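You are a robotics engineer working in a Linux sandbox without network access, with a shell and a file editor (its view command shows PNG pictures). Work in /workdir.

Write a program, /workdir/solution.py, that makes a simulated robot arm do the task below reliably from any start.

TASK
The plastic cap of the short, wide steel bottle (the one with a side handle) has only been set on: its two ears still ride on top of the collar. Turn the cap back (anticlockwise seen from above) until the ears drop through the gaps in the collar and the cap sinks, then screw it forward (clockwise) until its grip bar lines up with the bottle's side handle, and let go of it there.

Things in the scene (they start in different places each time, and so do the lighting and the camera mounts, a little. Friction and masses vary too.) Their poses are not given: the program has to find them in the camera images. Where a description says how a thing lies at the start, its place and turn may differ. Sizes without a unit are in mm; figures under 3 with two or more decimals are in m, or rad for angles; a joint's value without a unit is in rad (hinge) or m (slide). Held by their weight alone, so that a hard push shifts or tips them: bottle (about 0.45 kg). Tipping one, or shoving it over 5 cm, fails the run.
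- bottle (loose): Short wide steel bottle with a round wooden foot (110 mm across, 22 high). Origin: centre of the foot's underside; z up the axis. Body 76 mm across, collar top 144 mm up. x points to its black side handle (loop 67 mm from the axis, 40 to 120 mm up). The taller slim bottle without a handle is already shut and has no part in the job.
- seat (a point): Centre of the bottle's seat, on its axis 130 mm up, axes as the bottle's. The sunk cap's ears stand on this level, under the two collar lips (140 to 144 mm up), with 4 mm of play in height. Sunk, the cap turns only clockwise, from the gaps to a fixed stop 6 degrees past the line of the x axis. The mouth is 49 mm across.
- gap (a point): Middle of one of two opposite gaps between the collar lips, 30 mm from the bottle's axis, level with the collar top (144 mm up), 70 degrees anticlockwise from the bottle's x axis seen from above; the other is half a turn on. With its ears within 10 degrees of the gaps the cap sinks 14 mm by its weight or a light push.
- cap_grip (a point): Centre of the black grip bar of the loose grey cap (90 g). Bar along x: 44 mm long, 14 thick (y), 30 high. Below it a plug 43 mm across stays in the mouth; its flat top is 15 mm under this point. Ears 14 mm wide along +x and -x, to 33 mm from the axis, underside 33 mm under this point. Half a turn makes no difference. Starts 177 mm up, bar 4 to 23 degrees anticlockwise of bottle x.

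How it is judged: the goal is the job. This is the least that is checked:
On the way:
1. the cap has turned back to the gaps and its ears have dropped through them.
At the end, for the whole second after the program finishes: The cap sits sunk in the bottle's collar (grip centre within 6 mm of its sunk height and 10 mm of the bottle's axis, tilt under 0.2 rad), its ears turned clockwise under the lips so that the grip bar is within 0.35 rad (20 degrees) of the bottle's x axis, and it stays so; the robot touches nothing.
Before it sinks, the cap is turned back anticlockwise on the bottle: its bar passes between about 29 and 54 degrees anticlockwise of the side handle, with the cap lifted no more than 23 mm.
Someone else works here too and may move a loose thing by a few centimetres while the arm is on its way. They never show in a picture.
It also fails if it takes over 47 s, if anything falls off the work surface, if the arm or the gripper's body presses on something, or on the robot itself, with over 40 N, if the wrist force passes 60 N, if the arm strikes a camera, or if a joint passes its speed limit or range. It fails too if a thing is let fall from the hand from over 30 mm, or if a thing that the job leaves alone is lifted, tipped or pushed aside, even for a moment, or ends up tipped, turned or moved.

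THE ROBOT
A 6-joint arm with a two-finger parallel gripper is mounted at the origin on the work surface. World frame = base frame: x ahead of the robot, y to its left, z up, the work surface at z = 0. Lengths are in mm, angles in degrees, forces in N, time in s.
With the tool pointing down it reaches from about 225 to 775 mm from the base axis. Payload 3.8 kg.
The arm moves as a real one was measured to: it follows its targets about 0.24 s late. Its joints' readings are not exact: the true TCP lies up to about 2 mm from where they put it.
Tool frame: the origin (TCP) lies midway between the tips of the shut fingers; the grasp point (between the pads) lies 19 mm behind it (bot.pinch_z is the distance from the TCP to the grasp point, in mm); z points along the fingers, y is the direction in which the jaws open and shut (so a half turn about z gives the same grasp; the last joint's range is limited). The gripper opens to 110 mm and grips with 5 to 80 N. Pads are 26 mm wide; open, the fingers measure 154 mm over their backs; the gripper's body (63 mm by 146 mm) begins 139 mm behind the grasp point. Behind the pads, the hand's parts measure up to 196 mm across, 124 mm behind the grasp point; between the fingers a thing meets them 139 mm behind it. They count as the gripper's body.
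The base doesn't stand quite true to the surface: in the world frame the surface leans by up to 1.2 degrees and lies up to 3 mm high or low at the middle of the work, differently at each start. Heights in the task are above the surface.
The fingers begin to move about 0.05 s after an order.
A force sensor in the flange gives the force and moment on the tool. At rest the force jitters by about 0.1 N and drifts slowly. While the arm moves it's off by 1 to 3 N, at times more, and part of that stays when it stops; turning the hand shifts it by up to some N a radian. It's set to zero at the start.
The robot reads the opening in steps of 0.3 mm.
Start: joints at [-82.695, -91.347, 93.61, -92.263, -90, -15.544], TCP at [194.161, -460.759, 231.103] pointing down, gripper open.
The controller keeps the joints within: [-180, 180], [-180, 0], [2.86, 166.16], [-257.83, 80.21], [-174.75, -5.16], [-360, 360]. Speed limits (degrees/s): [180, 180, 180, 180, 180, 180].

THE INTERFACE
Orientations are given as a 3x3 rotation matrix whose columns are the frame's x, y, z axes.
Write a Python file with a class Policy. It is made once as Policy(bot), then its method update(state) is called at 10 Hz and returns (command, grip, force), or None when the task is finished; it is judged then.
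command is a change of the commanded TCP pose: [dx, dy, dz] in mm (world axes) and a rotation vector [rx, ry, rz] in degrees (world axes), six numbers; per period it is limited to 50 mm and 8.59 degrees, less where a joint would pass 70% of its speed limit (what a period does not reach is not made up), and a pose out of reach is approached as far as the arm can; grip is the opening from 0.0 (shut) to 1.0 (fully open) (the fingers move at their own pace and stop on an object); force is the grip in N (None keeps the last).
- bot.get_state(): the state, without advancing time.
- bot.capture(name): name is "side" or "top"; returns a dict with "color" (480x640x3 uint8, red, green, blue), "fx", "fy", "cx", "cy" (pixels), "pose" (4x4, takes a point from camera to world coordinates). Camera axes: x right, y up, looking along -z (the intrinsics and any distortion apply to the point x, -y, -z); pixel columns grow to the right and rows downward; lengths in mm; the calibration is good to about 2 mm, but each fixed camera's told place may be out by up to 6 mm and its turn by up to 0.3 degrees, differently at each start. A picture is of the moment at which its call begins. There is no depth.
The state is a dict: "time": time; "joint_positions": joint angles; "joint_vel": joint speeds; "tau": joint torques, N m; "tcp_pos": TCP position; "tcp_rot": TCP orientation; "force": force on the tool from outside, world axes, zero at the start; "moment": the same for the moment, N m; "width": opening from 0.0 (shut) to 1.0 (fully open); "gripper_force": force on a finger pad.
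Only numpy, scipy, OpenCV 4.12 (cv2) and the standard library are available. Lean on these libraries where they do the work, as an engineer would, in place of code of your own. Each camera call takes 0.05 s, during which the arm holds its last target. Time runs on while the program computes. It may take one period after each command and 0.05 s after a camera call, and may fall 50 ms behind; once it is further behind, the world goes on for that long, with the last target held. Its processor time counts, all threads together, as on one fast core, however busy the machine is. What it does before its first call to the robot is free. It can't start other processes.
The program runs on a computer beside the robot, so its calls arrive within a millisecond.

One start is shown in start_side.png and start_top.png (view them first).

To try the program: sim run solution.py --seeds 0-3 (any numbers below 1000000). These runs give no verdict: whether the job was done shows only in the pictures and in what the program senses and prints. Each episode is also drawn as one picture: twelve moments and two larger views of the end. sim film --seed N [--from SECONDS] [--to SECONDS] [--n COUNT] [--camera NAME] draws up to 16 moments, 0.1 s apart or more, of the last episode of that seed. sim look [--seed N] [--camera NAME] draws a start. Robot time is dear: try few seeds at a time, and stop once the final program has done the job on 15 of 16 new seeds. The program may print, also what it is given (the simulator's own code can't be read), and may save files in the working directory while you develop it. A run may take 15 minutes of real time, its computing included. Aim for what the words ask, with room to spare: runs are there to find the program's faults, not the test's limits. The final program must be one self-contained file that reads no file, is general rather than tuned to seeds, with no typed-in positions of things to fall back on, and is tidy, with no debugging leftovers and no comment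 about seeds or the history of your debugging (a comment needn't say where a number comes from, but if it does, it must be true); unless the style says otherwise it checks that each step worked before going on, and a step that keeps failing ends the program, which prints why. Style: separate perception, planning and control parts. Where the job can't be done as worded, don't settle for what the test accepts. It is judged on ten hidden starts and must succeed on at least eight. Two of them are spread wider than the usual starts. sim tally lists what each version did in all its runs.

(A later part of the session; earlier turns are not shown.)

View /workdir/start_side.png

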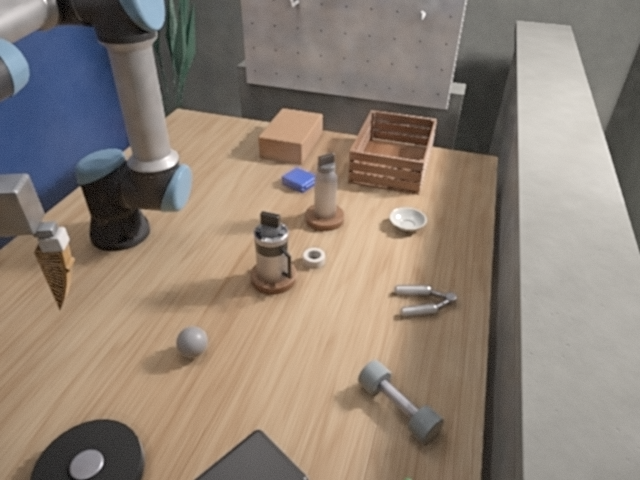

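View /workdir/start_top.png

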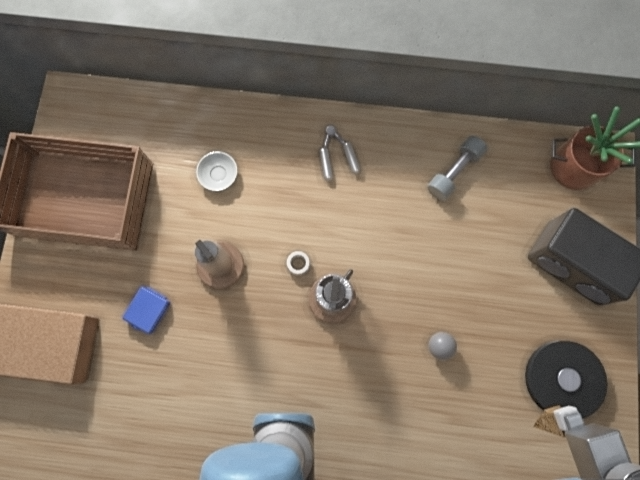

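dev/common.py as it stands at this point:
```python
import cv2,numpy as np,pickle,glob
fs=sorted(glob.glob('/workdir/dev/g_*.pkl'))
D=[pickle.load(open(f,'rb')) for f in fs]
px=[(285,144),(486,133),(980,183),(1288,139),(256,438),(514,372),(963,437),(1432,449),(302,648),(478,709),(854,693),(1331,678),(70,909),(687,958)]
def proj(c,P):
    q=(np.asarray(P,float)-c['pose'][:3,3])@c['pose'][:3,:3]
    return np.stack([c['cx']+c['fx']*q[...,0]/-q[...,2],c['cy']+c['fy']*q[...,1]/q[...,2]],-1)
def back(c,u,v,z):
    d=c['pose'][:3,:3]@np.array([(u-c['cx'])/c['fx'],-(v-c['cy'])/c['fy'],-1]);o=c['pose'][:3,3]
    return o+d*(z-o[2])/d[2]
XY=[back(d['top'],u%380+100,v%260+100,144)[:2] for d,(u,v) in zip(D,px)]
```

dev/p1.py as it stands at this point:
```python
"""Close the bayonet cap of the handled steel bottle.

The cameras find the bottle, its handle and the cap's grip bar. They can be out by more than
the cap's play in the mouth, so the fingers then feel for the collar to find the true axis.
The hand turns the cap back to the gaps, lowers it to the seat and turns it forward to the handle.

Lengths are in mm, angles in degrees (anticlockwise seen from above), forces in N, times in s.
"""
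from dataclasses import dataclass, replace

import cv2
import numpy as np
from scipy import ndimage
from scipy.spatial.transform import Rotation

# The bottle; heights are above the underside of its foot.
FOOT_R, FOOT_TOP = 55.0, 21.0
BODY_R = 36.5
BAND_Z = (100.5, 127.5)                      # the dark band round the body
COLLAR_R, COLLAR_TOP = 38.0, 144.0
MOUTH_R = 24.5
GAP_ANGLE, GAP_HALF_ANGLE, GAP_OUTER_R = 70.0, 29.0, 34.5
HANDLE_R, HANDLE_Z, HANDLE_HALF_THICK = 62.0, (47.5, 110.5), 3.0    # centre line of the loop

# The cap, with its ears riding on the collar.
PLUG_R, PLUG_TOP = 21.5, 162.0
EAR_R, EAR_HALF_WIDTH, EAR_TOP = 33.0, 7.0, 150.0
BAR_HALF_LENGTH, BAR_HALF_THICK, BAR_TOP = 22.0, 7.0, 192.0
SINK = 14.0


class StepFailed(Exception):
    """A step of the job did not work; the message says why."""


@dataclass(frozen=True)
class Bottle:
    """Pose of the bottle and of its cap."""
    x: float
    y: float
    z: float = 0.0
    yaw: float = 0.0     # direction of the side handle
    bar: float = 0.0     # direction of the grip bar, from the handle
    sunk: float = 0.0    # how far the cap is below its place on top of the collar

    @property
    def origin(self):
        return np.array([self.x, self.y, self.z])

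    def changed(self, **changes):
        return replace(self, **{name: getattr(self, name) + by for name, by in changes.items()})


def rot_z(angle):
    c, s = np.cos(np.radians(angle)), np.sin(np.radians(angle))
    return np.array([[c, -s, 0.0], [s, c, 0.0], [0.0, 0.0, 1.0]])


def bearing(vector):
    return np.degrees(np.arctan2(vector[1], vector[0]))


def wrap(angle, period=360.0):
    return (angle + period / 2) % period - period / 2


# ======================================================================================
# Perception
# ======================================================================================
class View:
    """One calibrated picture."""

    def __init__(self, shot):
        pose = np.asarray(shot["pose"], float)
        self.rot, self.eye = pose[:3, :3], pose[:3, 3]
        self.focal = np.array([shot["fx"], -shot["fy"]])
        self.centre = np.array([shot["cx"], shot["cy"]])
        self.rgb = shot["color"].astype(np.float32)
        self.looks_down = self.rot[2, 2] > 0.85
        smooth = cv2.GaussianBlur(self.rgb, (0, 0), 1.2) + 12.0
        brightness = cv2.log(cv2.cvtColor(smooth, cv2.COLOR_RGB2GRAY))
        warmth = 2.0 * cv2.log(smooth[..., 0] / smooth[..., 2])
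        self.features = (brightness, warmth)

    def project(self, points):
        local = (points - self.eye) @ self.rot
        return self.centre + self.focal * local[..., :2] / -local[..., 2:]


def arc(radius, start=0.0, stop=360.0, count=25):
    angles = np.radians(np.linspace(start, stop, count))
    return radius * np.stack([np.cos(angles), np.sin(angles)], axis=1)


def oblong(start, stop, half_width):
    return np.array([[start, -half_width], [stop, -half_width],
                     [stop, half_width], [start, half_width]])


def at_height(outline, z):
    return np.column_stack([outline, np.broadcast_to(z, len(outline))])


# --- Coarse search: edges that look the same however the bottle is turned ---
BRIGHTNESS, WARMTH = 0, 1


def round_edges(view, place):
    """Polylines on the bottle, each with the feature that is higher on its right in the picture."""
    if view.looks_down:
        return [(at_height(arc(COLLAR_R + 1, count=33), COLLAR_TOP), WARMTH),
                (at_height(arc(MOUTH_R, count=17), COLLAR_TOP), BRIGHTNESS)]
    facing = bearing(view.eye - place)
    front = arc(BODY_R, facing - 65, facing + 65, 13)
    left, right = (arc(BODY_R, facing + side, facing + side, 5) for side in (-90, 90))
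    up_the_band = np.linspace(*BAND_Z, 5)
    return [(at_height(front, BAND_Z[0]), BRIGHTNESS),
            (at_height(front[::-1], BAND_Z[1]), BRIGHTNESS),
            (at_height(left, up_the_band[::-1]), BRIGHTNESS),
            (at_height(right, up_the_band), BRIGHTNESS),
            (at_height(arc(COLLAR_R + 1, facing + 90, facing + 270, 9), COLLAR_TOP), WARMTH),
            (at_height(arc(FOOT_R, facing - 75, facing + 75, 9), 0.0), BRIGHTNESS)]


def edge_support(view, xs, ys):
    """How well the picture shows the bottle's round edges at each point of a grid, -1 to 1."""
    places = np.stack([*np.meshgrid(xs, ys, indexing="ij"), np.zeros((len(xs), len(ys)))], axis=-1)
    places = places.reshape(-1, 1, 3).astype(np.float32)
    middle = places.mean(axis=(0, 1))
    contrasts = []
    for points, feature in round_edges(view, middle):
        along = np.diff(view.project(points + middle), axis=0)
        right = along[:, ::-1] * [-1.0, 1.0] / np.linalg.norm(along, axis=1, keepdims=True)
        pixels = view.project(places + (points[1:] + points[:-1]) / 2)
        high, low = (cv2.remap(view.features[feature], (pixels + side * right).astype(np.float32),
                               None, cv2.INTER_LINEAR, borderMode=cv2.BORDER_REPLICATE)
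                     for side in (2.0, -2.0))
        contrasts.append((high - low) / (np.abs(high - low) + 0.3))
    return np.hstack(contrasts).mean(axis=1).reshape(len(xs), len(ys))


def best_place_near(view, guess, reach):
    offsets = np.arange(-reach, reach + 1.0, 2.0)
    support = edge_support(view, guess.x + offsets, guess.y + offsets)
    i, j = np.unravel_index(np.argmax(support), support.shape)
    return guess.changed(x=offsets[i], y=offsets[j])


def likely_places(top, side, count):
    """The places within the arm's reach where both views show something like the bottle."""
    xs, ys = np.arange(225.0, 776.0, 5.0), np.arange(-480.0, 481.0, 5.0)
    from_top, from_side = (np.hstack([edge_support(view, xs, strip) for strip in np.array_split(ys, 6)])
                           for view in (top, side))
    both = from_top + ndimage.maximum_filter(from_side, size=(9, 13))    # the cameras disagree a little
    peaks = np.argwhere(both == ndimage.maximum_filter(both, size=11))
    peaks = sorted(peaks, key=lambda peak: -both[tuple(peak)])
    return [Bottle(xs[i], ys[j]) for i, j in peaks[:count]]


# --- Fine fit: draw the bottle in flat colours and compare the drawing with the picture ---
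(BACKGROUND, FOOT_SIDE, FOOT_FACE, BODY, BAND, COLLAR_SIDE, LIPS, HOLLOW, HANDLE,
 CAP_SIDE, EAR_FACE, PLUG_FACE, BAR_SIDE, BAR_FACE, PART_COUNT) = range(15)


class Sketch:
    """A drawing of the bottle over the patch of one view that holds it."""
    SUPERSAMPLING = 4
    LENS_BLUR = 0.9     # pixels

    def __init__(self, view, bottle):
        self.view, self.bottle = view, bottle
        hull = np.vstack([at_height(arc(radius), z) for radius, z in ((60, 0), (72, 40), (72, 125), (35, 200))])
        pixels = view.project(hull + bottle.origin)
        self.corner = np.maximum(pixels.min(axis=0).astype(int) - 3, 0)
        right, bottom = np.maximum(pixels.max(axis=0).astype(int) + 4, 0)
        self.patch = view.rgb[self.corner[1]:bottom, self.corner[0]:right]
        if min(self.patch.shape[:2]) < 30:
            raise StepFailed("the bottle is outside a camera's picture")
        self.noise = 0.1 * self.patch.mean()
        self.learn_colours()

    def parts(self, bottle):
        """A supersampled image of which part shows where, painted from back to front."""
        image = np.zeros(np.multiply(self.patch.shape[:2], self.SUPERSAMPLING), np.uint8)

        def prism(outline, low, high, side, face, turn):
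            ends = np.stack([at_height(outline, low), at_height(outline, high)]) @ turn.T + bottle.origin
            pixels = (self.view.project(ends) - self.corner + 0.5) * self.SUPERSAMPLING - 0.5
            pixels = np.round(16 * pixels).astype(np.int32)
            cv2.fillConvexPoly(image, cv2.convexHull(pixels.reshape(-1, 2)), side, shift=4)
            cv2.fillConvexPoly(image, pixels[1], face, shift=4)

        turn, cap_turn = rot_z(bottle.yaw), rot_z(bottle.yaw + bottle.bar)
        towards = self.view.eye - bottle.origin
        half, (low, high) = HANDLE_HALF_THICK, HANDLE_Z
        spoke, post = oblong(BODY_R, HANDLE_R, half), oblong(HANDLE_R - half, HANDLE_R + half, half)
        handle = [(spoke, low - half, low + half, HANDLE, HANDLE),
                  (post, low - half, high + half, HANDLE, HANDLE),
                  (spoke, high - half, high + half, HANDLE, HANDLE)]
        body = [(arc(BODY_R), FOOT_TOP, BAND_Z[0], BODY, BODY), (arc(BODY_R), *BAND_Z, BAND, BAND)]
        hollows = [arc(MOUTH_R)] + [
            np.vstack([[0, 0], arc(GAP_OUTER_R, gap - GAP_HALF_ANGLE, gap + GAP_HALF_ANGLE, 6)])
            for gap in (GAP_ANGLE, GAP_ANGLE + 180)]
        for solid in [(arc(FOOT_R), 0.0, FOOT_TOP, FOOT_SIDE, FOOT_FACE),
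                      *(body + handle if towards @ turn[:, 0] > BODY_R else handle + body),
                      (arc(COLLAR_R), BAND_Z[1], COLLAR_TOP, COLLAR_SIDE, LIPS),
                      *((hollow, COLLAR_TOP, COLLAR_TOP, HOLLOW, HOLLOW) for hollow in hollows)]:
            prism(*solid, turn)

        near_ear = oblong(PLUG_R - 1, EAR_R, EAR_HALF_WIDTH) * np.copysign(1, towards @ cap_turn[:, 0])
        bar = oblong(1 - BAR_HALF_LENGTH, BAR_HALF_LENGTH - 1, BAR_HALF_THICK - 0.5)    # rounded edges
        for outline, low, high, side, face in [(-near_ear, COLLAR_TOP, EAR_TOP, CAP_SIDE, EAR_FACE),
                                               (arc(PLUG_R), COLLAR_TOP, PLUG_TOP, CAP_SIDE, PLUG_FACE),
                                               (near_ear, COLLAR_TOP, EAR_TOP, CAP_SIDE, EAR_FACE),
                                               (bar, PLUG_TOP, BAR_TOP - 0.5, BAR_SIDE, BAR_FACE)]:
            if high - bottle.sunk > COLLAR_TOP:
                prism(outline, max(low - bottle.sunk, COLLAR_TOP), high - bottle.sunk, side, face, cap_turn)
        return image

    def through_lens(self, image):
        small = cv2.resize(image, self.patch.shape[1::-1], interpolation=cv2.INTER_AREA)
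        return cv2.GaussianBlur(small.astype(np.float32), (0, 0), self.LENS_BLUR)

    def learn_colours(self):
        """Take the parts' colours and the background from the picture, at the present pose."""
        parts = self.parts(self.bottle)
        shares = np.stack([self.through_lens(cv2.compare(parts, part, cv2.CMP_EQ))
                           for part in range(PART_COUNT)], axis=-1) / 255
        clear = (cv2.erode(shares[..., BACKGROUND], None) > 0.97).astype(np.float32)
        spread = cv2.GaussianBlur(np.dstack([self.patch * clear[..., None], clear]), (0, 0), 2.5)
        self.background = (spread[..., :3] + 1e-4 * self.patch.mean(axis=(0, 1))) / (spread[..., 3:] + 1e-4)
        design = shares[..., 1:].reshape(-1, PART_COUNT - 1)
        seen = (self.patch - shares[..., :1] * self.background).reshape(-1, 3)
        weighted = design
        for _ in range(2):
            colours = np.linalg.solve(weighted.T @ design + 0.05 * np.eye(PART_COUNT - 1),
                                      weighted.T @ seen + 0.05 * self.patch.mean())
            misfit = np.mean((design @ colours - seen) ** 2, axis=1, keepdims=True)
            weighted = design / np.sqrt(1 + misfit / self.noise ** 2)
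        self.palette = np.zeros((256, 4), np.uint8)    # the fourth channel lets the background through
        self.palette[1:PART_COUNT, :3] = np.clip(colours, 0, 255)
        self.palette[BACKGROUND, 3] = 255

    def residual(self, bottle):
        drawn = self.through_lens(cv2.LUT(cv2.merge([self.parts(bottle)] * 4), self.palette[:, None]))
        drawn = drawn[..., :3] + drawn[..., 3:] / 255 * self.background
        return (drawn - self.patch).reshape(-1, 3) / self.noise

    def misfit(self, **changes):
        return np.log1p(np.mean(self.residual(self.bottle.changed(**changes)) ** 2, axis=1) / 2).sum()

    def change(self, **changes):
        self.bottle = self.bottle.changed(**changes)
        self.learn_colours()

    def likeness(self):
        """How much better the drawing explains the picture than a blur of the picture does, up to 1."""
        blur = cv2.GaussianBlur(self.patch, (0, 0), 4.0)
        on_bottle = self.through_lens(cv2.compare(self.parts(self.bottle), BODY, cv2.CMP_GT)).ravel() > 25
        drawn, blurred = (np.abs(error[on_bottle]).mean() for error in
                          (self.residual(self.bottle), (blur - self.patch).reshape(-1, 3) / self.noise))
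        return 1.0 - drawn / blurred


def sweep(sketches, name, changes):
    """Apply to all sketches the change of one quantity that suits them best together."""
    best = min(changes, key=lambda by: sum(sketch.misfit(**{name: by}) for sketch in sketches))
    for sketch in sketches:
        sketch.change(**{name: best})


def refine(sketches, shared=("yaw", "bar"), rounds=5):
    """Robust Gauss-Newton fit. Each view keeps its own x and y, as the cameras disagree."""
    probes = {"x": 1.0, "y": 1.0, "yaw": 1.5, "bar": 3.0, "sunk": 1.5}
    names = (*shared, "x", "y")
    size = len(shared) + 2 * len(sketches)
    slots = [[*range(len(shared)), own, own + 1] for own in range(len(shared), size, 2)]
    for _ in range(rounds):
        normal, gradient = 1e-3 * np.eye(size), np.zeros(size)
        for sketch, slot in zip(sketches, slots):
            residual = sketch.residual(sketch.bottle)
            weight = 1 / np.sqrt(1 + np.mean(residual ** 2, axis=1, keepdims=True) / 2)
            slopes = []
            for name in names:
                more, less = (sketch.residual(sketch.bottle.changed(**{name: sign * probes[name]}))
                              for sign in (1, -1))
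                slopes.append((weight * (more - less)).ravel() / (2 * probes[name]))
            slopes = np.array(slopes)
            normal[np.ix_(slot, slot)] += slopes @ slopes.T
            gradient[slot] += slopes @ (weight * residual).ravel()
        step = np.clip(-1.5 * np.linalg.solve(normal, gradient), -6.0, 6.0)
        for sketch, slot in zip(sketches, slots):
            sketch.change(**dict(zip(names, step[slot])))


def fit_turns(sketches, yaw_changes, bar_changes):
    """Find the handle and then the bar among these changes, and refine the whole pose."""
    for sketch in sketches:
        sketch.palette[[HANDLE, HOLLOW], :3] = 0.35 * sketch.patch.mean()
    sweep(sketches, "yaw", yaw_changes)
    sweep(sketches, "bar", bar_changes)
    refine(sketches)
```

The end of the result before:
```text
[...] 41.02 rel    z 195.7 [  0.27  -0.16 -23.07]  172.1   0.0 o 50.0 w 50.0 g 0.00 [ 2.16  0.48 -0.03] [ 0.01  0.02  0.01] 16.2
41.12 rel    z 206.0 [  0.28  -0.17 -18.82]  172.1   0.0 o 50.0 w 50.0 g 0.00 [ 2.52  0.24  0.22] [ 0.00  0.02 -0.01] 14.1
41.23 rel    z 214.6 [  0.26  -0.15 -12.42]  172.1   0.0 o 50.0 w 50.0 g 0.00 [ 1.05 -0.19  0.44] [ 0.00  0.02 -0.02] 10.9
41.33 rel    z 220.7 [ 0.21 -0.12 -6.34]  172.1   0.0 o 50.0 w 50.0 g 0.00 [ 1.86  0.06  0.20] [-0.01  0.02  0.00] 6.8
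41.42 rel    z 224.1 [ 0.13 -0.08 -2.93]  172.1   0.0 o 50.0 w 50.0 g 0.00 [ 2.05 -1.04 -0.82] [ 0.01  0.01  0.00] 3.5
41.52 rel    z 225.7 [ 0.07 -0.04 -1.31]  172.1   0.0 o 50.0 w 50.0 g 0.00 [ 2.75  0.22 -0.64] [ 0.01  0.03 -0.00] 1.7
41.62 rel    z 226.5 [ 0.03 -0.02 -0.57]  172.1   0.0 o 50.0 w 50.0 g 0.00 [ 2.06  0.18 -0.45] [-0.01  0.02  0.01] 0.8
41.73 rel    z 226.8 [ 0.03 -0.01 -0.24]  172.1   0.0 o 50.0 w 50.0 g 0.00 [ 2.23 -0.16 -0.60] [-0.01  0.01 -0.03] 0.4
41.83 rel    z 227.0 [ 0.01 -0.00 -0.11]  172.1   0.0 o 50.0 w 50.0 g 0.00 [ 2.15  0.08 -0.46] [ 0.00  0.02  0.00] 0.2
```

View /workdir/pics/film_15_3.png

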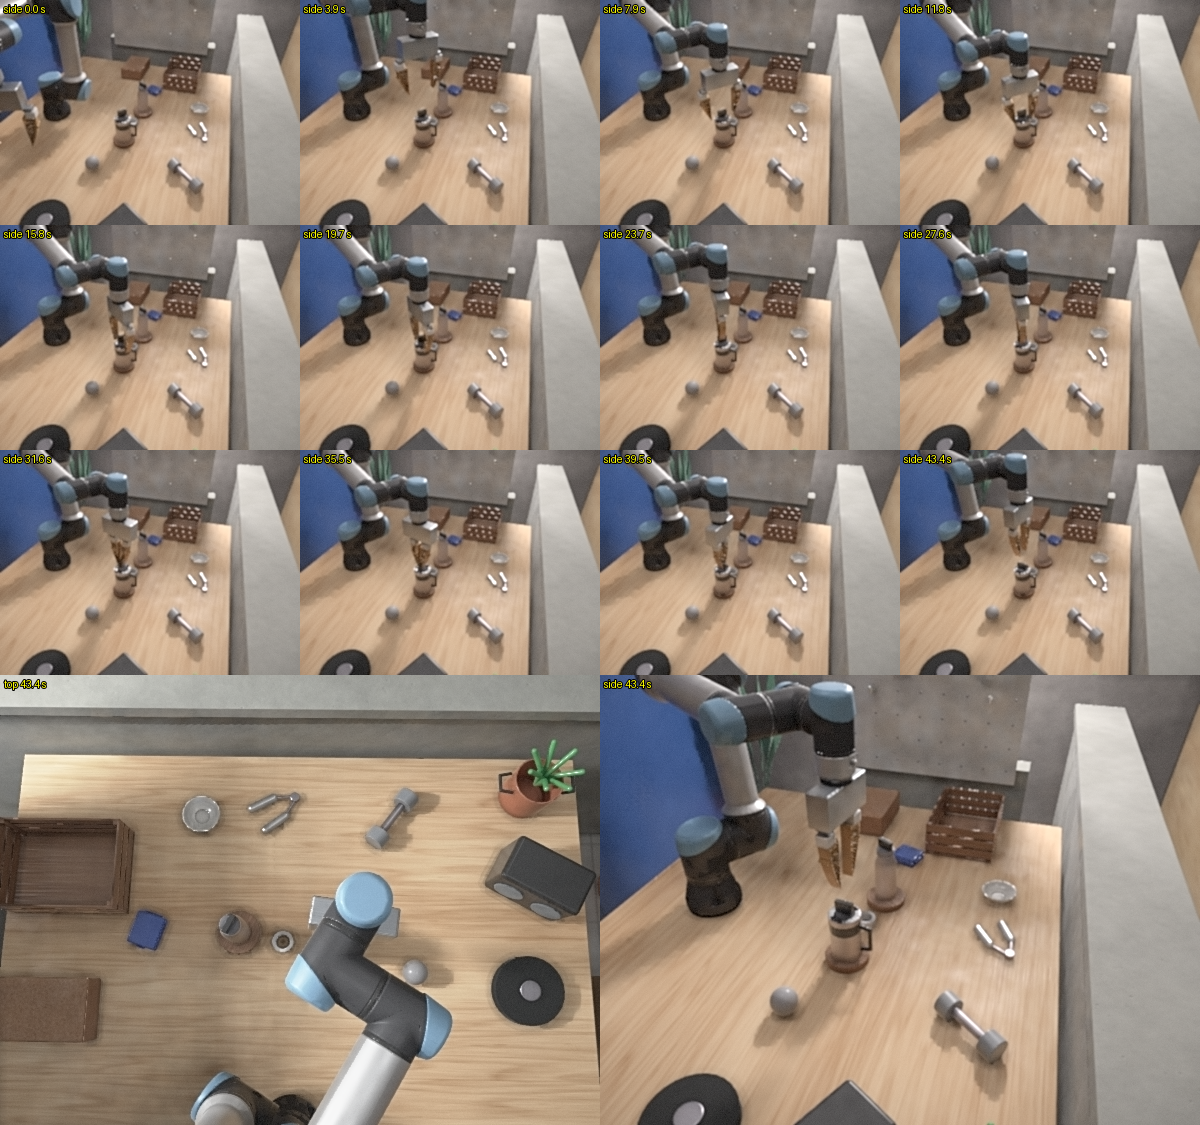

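```bash
cd /workdir; cat > dev/t3.py <<'E'
from common import *
import p1
from p1 import *
cv2.setNumThreads(1)
d=D[4];p=back(d['top'],239,264,200)
for z in (180,200,220,240): print(z,proj(d['side'],[*p[:2],z]))
V=[(View(d['top']),View(d['side'])) for d in D]
R=[]
for (top,side),p in zip(V,XY):
    c=Bottle(*p)
    sk=[Sketch(top,best_place_near(top,c,6)),Sketch(side,best_place_near(side,c,32))]
    fit_turns(sk,np.arange(-180,180,7.5),np.arange(-90,90,10));b0=sk[0].bottle;refine(sk);R.append([k.bottle for k in sk]+[b0])
np.set_printoptions(precision=1,suppress=True,linewidth=150)
print('yaw',np.array([r[0].yaw for r in R]));print('bar5',np.array([r[2].bar for r in R]));print('bar10',np.array([r[0].bar for r in R]))
def single(j):
    o=[]
    for v,r in zip(V,R):
        s=[Sketch(v[j],r[j])];refine(s,rounds=6);o.append((s[0].bottle.yaw,s[0].bottle.yaw+s[0].bottle.bar))
    return np.array(o)
T=single(0);B=np.array([(r[0].yaw,r[0].yaw+r[0].bar) for r in R]);print('top',(T-B).T)
for hr,br in ((62,36.5),(63,36.5),(61,36.5),(63,37.5)):
    p1.HANDLE_R=hr;p1.BODY_R=br;print(hr,br,(single(1)-B).T)
E
OMP_NUM_THREADS=1 python3 dev/t3.py
```

```text
180 [303.33317598 182.95966776]
200 [303.39155668 175.7785716 ]
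220 [303.45110625 168.45369911]
240 [303.51186016 160.98068869]
yaw [ 31.  -32.9 -18.1 -27.2   4.3 -29.6  19.8 -21.4 -14.1 -32.1  -8.6 -23.9  20.4 -16.9]
bar5 [32.9 45.6 31.9 31.7 25.7 32.4 23.2 28.3 32.8 29.  25.1 36.5 32.1 28.2]
bar10 [33.  44.9 31.8 33.9 35.7 33.1 23.4 28.5 32.6 37.2 26.3 36.4 31.8 29.2]
top [[-0.4  0.6  0.1  0.3 -0.   0.7 -0.4  0.3 -1.4 -0.   1.2  0.8  0.  -0.1]
 [-2.  -2.8 -0.4 -1.3  0.4 -0.3 -0.1 -0.6  2.2 -0.6 -1.  -1.  -1.8  0.2]]
62 36.5 [[ 0.7 -1.4 -0.9 -0.8 -0.2 -1.1  0.8  0.   0.3 -0.1 -4.1 -0.9  0.1  0.2]
 [ 1.7  4.7  0.2  2.5 -0.6 -0.  -0.   1.1 -1.   4.2 -0.7  0.5  1.6 -1.1]]
63 36.5 [[ 1.4 -2.1 -1.9 -1.8 -1.7 -2.2  1.1 -0.3 -1.  -0.3 -5.7 -2.1  0.7 -0.3]
 [ 0.5  4.5  0.3  2.6 -0.9  0.1 -2.6  1.  -1.   4.1 -0.8  0.3  1.7 -2. ]]
61 36.5 [[-0.2 -0.7  0.4  0.5  1.3 -0.   0.7  0.4  1.4  0.7 -2.9 -0.4 -0.4  1. ]
 [ 3.7  5.4  0.2  2.6 -0.5 -0.3  3.   0.9 -1.6  4.3 -1.   0.6  1.7 -1.5]]
63 37.5 [[ 1.4 -2.1 -1.9 -1.7 -1.7 -2.4  0.4 -0.6 -0.7 -0.5 -6.1 -2.2 -0.  -0.6]
 [ 0.7  4.3  0.5  2.3 -0.9  0.3 -3.8  1.4 -0.8  4.5 -0.8  0.2  1.3 -1. ]]
```

```bash
cd /workdir; python3 - <<'E'
s=open('dev/p1.py').read()
s=s.replace("HANDLE_HALF_THICK = 62.0,","HANDLE_HALF_THICK = 61.5,")
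s=s[:s.index("def fit_turns")]
s=s.replace('def refine(sketches, shared=("yaw", "bar"), rounds=5):','def refine(sketches, rounds, shared=("yaw", "bar")):')
s+='''def find_handle(sketches, reach):
    """Turn the sketches by up to `reach` either way, to where the handle and the gaps show dark."""
    for sketch in sketches:
        sketch.palette[[HANDLE, HOLLOW], :3] = 0.35 * sketch.patch.mean()
    sweep(sketches, "yaw", np.arange(-reach, reach + 1.0, 7.5))


def triangulate(sketches):
    """The bottle's origin that best suits the cameras' lines of sight and a surface near z = 0."""
    collar = np.array([0.0, 0.0, COLLAR_TOP])
    rows, values = [np.array([[0.0, 0.0, 1.0]])], [[0.0]]
    for sketch in sketches:
        sight = sketch.bottle.origin + collar - sketch.view.eye
        across = np.eye(3) - np.outer(sight, sight) / (sight @ sight)
        rows.append(across)
        values.append(across @ sketch.bottle.origin)
    return np.linalg.lstsq(np.vstack(rows), np.concatenate(values), rcond=None)[0]


class Eyes:
    """Finds the bottle with both cameras, then follows it with the side one (the arm blocks the other)."""
    LIKELY, CERTAIN = 0.15, 0.25    # likeness, per view

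    def __init__(self, bot):
        self.bot = bot
        self.side_eye = None
        self.bottle = None          # the best estimate
        self.in_side_view = None    # the same pose as the side camera places it

    def find(self):
        top, side = View(self.bot.capture("top")), View(self.bot.capture("side"))
        best, best_likeness = None, self.LIKELY
        for place in likely_places(top, side, count=3):
            try:
                sketches = [Sketch(top, best_place_near(top, place, 6)),
                            Sketch(side, best_place_near(side, place, 32))]
            except StepFailed:
                continue
            find_handle(sketches, 180)
            sweep(sketches, "bar", np.arange(-90.0, 90.0, 10.0))
            refine(sketches, rounds=10)
            likeness = np.mean([sketch.likeness() for sketch in sketches])
            if likeness > best_likeness:
                best, best_likeness = sketches, likeness
            if best_likeness > self.CERTAIN:
                break
        if best is None:
            raise StepFailed("the bottle with the handle is not in the pictures")
        x, y, z = triangulate(best)
        self.side_eye, self.in_side_view = side.eye, best[1].bottle
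        self.bottle = replace(self.in_side_view, x=x, y=y, z=z)
        return self.bottle

    def follow(self):
        """Look again and update the estimate; says whether the bottle has been moved."""
        side, before = View(self.bot.capture("side")), self.in_side_view
        sketch = Sketch(side, best_place_near(side, before, 70))
        find_handle([sketch], 45)
        refine([sketch], rounds=6)
        if sketch.likeness() < self.LIKELY:
            raise StepFailed("the side camera has lost the bottle")
        now = sketch.bottle
        dx, dy, _ = now.origin - before.origin
        if np.hypot(dx, dy) < 3.0 and abs(now.yaw - before.yaw) < 6.0:
            return False
        self.in_side_view = replace(now, bar=before.bar)
        self.bottle = replace(self.bottle.changed(x=dx, y=dy), yaw=now.yaw)
        return True

    def inspect_cap(self):
        """How far the cap has sunk and how far its bar is from the handle, wherever it now is."""
        side = View(self.bot.capture("side"))
        guess = replace(self.in_side_view, bar=GAP_ANGLE / 2, sunk=SINK / 2)
        sketch = Sketch(side, best_place_near(side, guess, 20))
        find_handle([sketch], 30)
        sweep([sketch], "sunk", (-SINK / 2, 0.0, SINK / 2))
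        sweep([sketch], "bar", np.arange(-50.0, 51.0, 10.0))
        refine([sketch], rounds=8, shared=("yaw", "bar", "sunk"))
        if sketch.likeness() < self.LIKELY:
            raise StepFailed("the side camera has lost the bottle")
        return sketch.bottle.sunk, wrap(sketch.bottle.bar, 180)


# ======================================================================================
# Planning
# ======================================================================================
# A hand pose is the place of the fingertips and the hand's heading: the direction of the tool's
# x axis, with the fingers pointing down. The jaws open across the heading.
TRAVEL_Z = 250.0                    # fingertip heights, like those of the bottle
HOVER_Z = BAR_TOP + 25.0
BESIDE_CAP_Z = COLLAR_TOP + 16.0
FEEL_Z = COLLAR_TOP - 18.0
GRIP_Z = PLUG_TOP + 4.0
HEIGHT_DOUBT = 11.0                 # how far out the cameras' idea of the height may be
LIFT = 1.5                          # keeps the ears off the lips while turning back
LOCKING_DEPTH = SINK - 2.0          # the middle of the play between seat and lips
PERIOD = 0.1


def above(bottle, height):
    return bottle.origin + [0.0, 0.0, height]


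def nearest_heading(direction, heading):
    """The heading along this direction, either way, that is the least turn from the given one."""
    return heading + wrap(direction - heading, 180)


def feeling_headings(bottle, camera, heading):
    """Two headings at right angles at which to feel the collar.

    The fingers stay 45 degrees from the handle and don't pass over it in between. At the first
    heading they stand to either side of the camera's line of sight.
    """
    sight = bearing(camera - bottle.origin)
    side = min((1, -1), key=lambda sign: abs(wrap(bottle.yaw + 45 * sign - sight, 180)))
    first = nearest_heading(bottle.yaw + 45 * side, heading)
    return first, first - 90 * side


def path(start, start_heading, goal, goal_heading, speed, turn_rate, eased=True):
    """Hand poses one period apart, swinging round the base so as never to come close to it."""
    start_polar, goal_polar = (np.array([np.hypot(*p[:2]), bearing(p), p[2]]) for p in (start, goal))
    duration = max(np.linalg.norm(goal - start) / speed, abs(goal_heading - start_heading) / turn_rate)
    shares = np.linspace(0.0, 1.0, int(np.ceil(duration / PERIOD)) + 1 + eased)[1:]
    for share in shares ** 2 * (3 - 2 * shares) if eased else shares:
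        radius, angle, z = start_polar + share * (goal_polar - start_polar)
        yield rot_z(angle) @ [radius, 0.0, z], start_heading + share * (goal_heading - start_heading)


# ======================================================================================
# Control
# ======================================================================================
FULL_OPENING = 110.0
COLLAR_OPENING = 75.5               # opening read when both pads just touch the collar
STRADDLE_OPENING = 28.0             # clears the bar, yet the tips land on the plug
HELD_OPENING = (11.0, 15.5)         # openings read with the bar square between the pads
LIGHT_GRIP, FIRM_GRIP = 5.0, 20.0
TIME_LIMIT = 44.0                   # leaves time to let go and draw back


class Arm:
    """Motions of the arm and the fingers. Each is a generator of one order per period."""

    def __init__(self, state):
        self.state = state
        self.place = np.array(state["tcp_pos"], float)      # as commanded
        self.rotation = np.array(state["tcp_rot"], float)
        self.heading = bearing(self.rotation[:, 0])
        self.opening, self.grip = FULL_OPENING, LIGHT_GRIP

    @property
    def tcp(self):
        return np.array(self.state["tcp_pos"], float)

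    @property
    def width(self):
        return self.state["width"] * FULL_OPENING

    def order(self, place=None, heading=None):
        place = self.place if place is None else place
        self.heading = self.heading if heading is None else heading
        rotation = rot_z(self.heading) @ np.diag([1.0, -1.0, -1.0])
        turn = Rotation.from_matrix(rotation @ self.rotation.T).as_rotvec(degrees=True)
        command = np.concatenate([place - self.place, turn])
        self.place, self.rotation = place, rotation
        return command, self.opening / FULL_OPENING, self.grip

    def pause(self, periods):
        for _ in range(periods):
            yield self.order()

    def arrived(self, within):
        turn_left = wrap(self.heading - bearing(np.asarray(self.state["tcp_rot"])[:, 0]))
        return np.linalg.norm(self.place - self.tcp) < within and abs(turn_left) < within

    def move(self, place=None, heading=None, speed=60.0, turn_rate=50.0, within=0.5, stop=None, eased=True):
        """Go to a pose and wait for the arm. Returns False at once if `stop()` comes true."""
        place = self.place if place is None else np.array(place, float)
        heading = self.heading if heading is None else heading
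        for pose in path(self.place, self.heading, place, heading, speed, turn_rate, eased):
            yield self.order(*pose)
            if stop and stop():
                return False
        for _ in range(15):
            if self.arrived(within):
                return True
            yield self.order()
            if stop and stop():
                return False
        raise StepFailed(f"the arm did not get to {np.round(place)}")

    def lower(self, z, speed, stop):
        """Go straight down. If `stop()` comes true, recoil and return the height where it did."""
        if (yield from self.move([*self.place[:2], z], speed=speed, stop=stop, eased=False)):
            return None
        met = self.tcp[2]
        yield self.order(np.array([*self.place[:2], met + 3.0]))
        return met

    def set_opening(self, opening, grip=LIGHT_GRIP):
        """Work the fingers and wait until they have come to rest."""
        self.opening, self.grip = opening, grip
        yield self.order()
        for _ in range(10):
            before = self.width
            yield self.order()
            if abs(self.width - before) < 0.5 or abs(self.width - opening) < 2.0:
                break

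    def pad_touches(self):
        return self.state["gripper_force"] > 0.15

    def load_watch(self, force, moment):
        """A test for whether the load on the hand has changed by this much from what it is now."""
        start = self.state
        return lambda: (np.linalg.norm(np.subtract(self.state["force"], start["force"])) > force
                        or np.linalg.norm(np.subtract(self.state["moment"], start["moment"])) > moment)

    def feel_collar(self):
        """Close the jaws slowly until a pad touches; returns the way from the hand to the axis.

        The side is read from the wrist moment, which the long fingers make far clearer than the force.
        """
        jaw_axis, hinge_axis = self.rotation[:, 1], self.rotation[:, 0]
        moments = [hinge_axis @ self.state["moment"]]
        while not self.pad_touches():
            if self.opening < COLLAR_OPENING - 6.0:
                raise StepFailed("the fingers did not find the collar")
            moments.append(hinge_axis @ self.state["moment"])
            self.opening -= 2.0
            yield self.order()
        loaded = hinge_axis @ self.state["moment"]
        yield self.order()
        push = 2 * np.median(moments[-5:]) - loaded - hinge_axis @ self.state["moment"]
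        offset = np.sign(push) * max(self.width - COLLAR_OPENING, 0.0) / 2
        self.opening = FULL_OPENING
        yield self.order()
        return offset * jaw_axis


class Job:
    """The steps of the job in order, each checked before the next."""

    def __init__(self, eyes, arm):
        self.eyes, self.arm = eyes, arm
        self.bottle = None

    def run(self):
        yield from self.attempt(self.find_bottle)
        yield from self.attempt(self.find_axis)
        yield from self.attempt(self.take_cap)
        yield from self.sink_cap()
        yield from self.lock_cap()

    def attempt(self, step, tries=3):
        for remaining in reversed(range(tries)):
            try:
                return (yield from step())
            except StepFailed as failure:
                if not remaining:
                    raise
                print(f"Trying again: {failure}.")
                yield from self.draw_back()

    def draw_back(self):
        """Let go of whatever is held and rise clear of the bottle."""
        arm = self.arm
        if arm.opening < STRADDLE_OPENING:
            yield from arm.set_opening(STRADDLE_OPENING + 8.0)
        elif arm.opening > COLLAR_OPENING - 10.0:
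            yield from arm.set_opening(FULL_OPENING)
        yield from arm.move([*arm.place[:2], max(arm.place[2], HOVER_Z + HEIGHT_DOUBT)], speed=110, within=3.0)

    def find_bottle(self):
        self.bottle = self.eyes.find()
        yield self.arm.order()

    def reach_round_collar(self):
        """Bring the open fingers down round the collar, looking on the way in case it is moved."""
        arm, eyes = self.arm, self.eyes
        arm.opening = FULL_OPENING
        for _ in range(4):
            first, second = feeling_headings(eyes.bottle, eyes.side_eye, arm.heading)
            if np.linalg.norm((eyes.bottle.origin - arm.place)[:2]) > 80.0:
                yield from arm.move(above(eyes.bottle, TRAVEL_Z), first, speed=220, within=25.0)
            yield from arm.move(above(eyes.bottle, HOVER_Z), first, speed=80, within=2.0)
            if eyes.follow():
                continue
            clear = yield from arm.move(above(eyes.bottle, BESIDE_CAP_Z), within=2.0, stop=arm.pad_touches)
            if not clear:
                yield arm.order(arm.tcp + [0.0, 0.0, 5.0])
            elif not eyes.follow():
                break
            yield from self.draw_back()
        else:
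            raise StepFailed("the bottle does not stay in one place")
        self.bottle = eyes.bottle
        if (yield from arm.lower(self.bottle.z + FEEL_Z, 25.0, arm.pad_touches)) is not None:
            raise StepFailed("a finger came down on the bottle")
        return second

    def find_axis(self):
        """Centre the hand on the bottle by touching the collar from two directions."""
        arm = self.arm
        second_heading = yield from self.reach_round_collar()
        for heading in (second_heading, None):
            yield from arm.pause(1)
            offset = yield from arm.feel_collar()
            if np.linalg.norm(offset) > 15.0:
                raise StepFailed("the collar is not where the cameras saw it")
            yield from arm.move(arm.place + offset, heading, speed=30)
        self.bottle = replace(self.bottle, x=arm.place[0], y=arm.place[1])

    def take_cap(self):
        """Feel for the top of the plug to learn the height, then grip the bar just above it."""
        arm, bottle = self.arm, self.bottle
        start = above(bottle, PLUG_TOP + HEIGHT_DOUBT)
        yield from arm.move(start, nearest_heading(bottle.yaw + bottle.bar, arm.heading), within=1.5)
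        yield from arm.set_opening(STRADDLE_OPENING + 12.0)
        yield from arm.set_opening(STRADDLE_OPENING)
        plug_top = yield from arm.lower(bottle.z + PLUG_TOP - HEIGHT_DOUBT - 3.0, 12.0, arm.pad_touches)
        if plug_top is None:
            raise StepFailed("the fingers did not find the top of the cap")
        self.bottle = replace(bottle, z=plug_top - PLUG_TOP)
        yield from self.grip_bar()

    def grip_bar(self):
        arm = self.arm
        yield from arm.move(above(self.bottle, GRIP_Z - self.bottle.sunk), speed=20)
        for opening in np.arange(STRADDLE_OPENING, HELD_OPENING[0], -4.0):
            arm.opening = opening
            yield arm.order()
        yield from arm.set_opening(0.0, FIRM_GRIP)
        self.check_hold()

    def check_hold(self):
        if not HELD_OPENING[0] < self.arm.width < HELD_OPENING[1]:
            raise StepFailed(f"the bar is not square in the jaws (opening {self.arm.width:.1f} mm)")

    def turn_bar_to(self, bar, stop=None):
        arm = self.arm
        start = arm.heading - self.bottle.bar
        done = yield from arm.move(heading=start + bar, turn_rate=35, stop=stop)
        if not done:
            yield arm.order(heading=arm.heading + wrap(bearing(arm.state["tcp_rot"][:, 0]) - arm.heading))
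        self.bottle = replace(self.bottle, bar=arm.heading - start)
        self.check_hold()
        return done

    def sink_cap(self):
        """Turn back to the gaps and lower the ears through them, trying either side if they catch."""
        arm = self.arm
        for miss in (0.0, 9.0, -9.0, 18.0):
            yield from arm.move(above(self.bottle, GRIP_Z + LIFT), speed=20, within=1.0)
            yield from self.turn_bar_to(GAP_ANGLE + miss)
            caught = yield from arm.lower(self.bottle.z + GRIP_Z - LOCKING_DEPTH, 12.0, arm.load_watch(5.0, 0.8))
            if caught is None:
                self.bottle = replace(self.bottle, bar=GAP_ANGLE + miss / 2, sunk=SINK)
                return
            print("Trying again: the ears did not pass the gaps.")
        raise StepFailed("the cap does not sink")

    def lock_cap(self):
        """Turn forward to the handle, set the cap on its seat, let go and look at the result."""
        arm = self.arm
        for remaining in (1, 0):
            yield from self.turn_bar_to(0.0, stop=arm.load_watch(12.0, 1.5))
            yield from arm.move(above(self.bottle, GRIP_Z - SINK + 0.7), speed=10)
            yield from self.draw_back()
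            sunk, bar = self.eyes.inspect_cap()
            if abs(sunk - SINK) > 5.0:
                raise StepFailed(f"the cap looks sunk by {sunk:.0f} mm, not {SINK:.0f}")
            if abs(bar) < 12.0:
                return
            if not remaining:
                raise StepFailed(f"the bar is still {bar:.0f} degrees from the handle")
            print(f"Trying again: the bar is {bar:.0f} degrees from the handle.")
            self.bottle = replace(self.bottle, bar=bar)
            yield from arm.move(above(self.bottle, GRIP_Z - SINK + 8.0), speed=80, within=2.0)
            yield from self.grip_bar()
            yield from arm.move(above(self.bottle, GRIP_Z - LOCKING_DEPTH), speed=10)


class Policy:
    def __init__(self, bot):
        self.job = Job(Eyes(bot), Arm(bot.get_state()))
        self.orders = self.job.run()
        self.giving_up = False

    def update(self, state):
        self.job.arm.state = state
        try:
            if state["time"] > TIME_LIMIT and not self.giving_up:
                raise StepFailed("time has run out")
            return next(self.orders, None)
        except StepFailed as failure:
            print(f"Stopping: {failure}.")
            if self.giving_up:
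                return None
            self.giving_up, self.orders = True, self.job.draw_back()
            return self.update(state)
'''
open('solution.py','w').write(s)
E
cat > dev/wrap.py <<'E'

import pickle
_P=Policy
def _spy(cls,name,fmt):
    f=getattr(cls,name)
    def g(s,*a,**k):
        r=f(s,*a,**k);print('%5.1f'%NOW[0],name,fmt(s,r));return r
    setattr(cls,name,g)
def _spyg(cls,name,fmt):
    f=getattr(cls,name)
    def g(s,*a,**k):
        old=TAG[0];TAG[0]=name[:6]
        r=yield from f(s,*a,**k)
        TAG[0]=old;print('%5.1f'%NOW[0],name,fmt(s,r));return r
    setattr(cls,name,g)
NOW=[0];TAG=[''];LK=[]
fb=lambda b:'(%.1f %.1f %.1f) yaw %.1f bar %.1f'%(b.x,b.y,b.z,b.yaw,b.bar)
_lk=Sketch.likeness
def lk(s):
    r=_lk(s);LK.append((round(float(r),2),s.bottle));return r
Sketch.likeness=lk
_spy(Eyes,'find',lambda s,r:fb(r)+str([l[0] for l in LK]))
_spy(Eyes,'follow',lambda s,r:'%s %s %s'%(r,fb(LK[-1][1]),LK[-1][0]))
_spy(Eyes,'inspect_cap',lambda s,r:'%s %s %s'%(np.round(r,1),fb(LK[-1][1]),LK[-1][0]))
_spyg(Arm,'feel_collar',lambda s,r:np.round(r,1))
for n in ('take_cap','sink_cap'): _spyg(Job,n,lambda s,r:fb(s.bottle)+' w %.1f'%s.arm.width)
class Cam:
    def __init__(s,b): s.b=b;s.shots=[]
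    def get_state(s): return s.b.get_state()
    def capture(s,n):
        r=s.b.capture(n);s.shots.append((NOW[0],n,r));return r
class Policy(_P):
    def __init__(s,bot): s.cam=Cam(bot);_P.__init__(s,s.cam);s.log=[]
    def update(s,st):
        NOW[0]=st['time'];a=s.job.arm
        s.log.append((TAG[0],st,a.place.copy(),a.heading,a.opening))
        r=_P.update(s,st)
        if r is None:
            k='%d'%(s.cam.shots[1][2]['pose'][0,3]*1000);print('key',k)
            pickle.dump((s.log,s.cam.shots),open('/workdir/dev/r_%s.pk'%k,'wb'))
        return r
E
cat solution.py dev/wrap.py > dev/trace.py; sim run dev/trace.py --seeds 0-2
```

```text
seed 0: ran (28.02 s, 1.07 s of it while the program computed)
  peaks (forces smoothed over 0.04 s; joint_speed as a share of its limit): {'wrist_N': 9.88, 'joint_speed': 0.38}
  printed:
      0.0 find (552.8 217.6 1.3) yaw -32.9 bar 43.8[0.34, 0.52]
      5.5 follow False (549.9 222.0 0.0) yaw -33.8 bar 47.6 0.57
      6.9 follow False (549.9 222.2 0.0) yaw -34.1 bar 47.7 0.58
     10.9 feel_collar [0.2 0.1 0. ]
     15.1 feel_collar [ 0.1 -0.2 -0. ]
     19.4 take_cap (553.1 217.4 3.3) yaw -32.9 bar 43.8 w 12.7
     22.5 sink_cap (553.1 217.4 3.3) yaw -32.9 bar 70.0 w 12.7
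     26.6 inspect_cap [15.  -8.8] (549.3 222.7 0.0) yaw -33.5 bar -8.8 0.55
    key 775137
seed 1: ran (27.23 s, 1.08 s of it while the program computed)
  peaks (forces smoothed over 0.04 s; joint_speed as a share of its limit): {'wrist_N': 7.99, 'joint_speed': 0.38}
  printed:
      0.0 find (523.1 -170.6 -2.9) yaw 31.0 bar 33.3[0.19, 0.33]
      3.9 follow False (525.9 -178.4 0.0) yaw 31.1 bar 35.1 0.31
      5.4 follow False (526.4 -178.6 0.0) yaw 32.2 bar 35.9 0.3
      8.9 feel_collar [ 4.2 -1.1  0. ]
     12.9 feel_collar [-0.6 -2.3  0. ]
     18.2 take_cap (526.7 -173.9 -1.1) yaw 31.0 bar 33.3 w 12.7
     21.5 sink_cap (526.7 -173.9 -1.1) yaw 31.0 bar 70.0 w 12.7
     25.6 inspect_cap [ 5.7 -0.3] (525.5 -176.6 0.0) yaw 30.6 bar -0.3 0.42
    Stopping: the cap looks sunk by 6 mm, not 14.
    key 805008
seed 2: ran (27.6 s, 0.95 s of it while the program computed)
  peaks (forces smoothed over 0.04 s; joint_speed as a share of its limit): {'wrist_N': 7.39, 'joint_speed': 0.38}
  printed:
      0.0 find (520.0 151.8 0.5) yaw -27.1 bar 33.9[0.28, 0.47]
      5.0 follow False (521.3 155.5 0.0) yaw -27.3 bar 36.6 0.44
      6.4 follow False (521.2 155.5 0.0) yaw -27.1 bar 35.6 0.43
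     10.0 feel_collar [-4.1 -1.3 -0. ]
     14.2 feel_collar [ 0.1 -0.2 -0. ]
     18.7 take_cap (515.9 150.2 -0.1) yaw -27.1 bar 33.9 w 12.7
     22.0 sink_cap (515.9 150.2 -0.1) yaw -27.1 bar 70.0 w 12.7
     26.1 inspect_cap [14.5 -7.3] (521.4 155.5 0.0) yaw -26.1 bar -7.3 0.39
    key 773403
seed 0 drawn, picture: /workdir/pics/film_18_0.png
seed 1 drawn, picture: /workdir/pics/film_18_1.png
seed 2 drawn, picture: /workdir/pics/film_18_2.png
3 run
```

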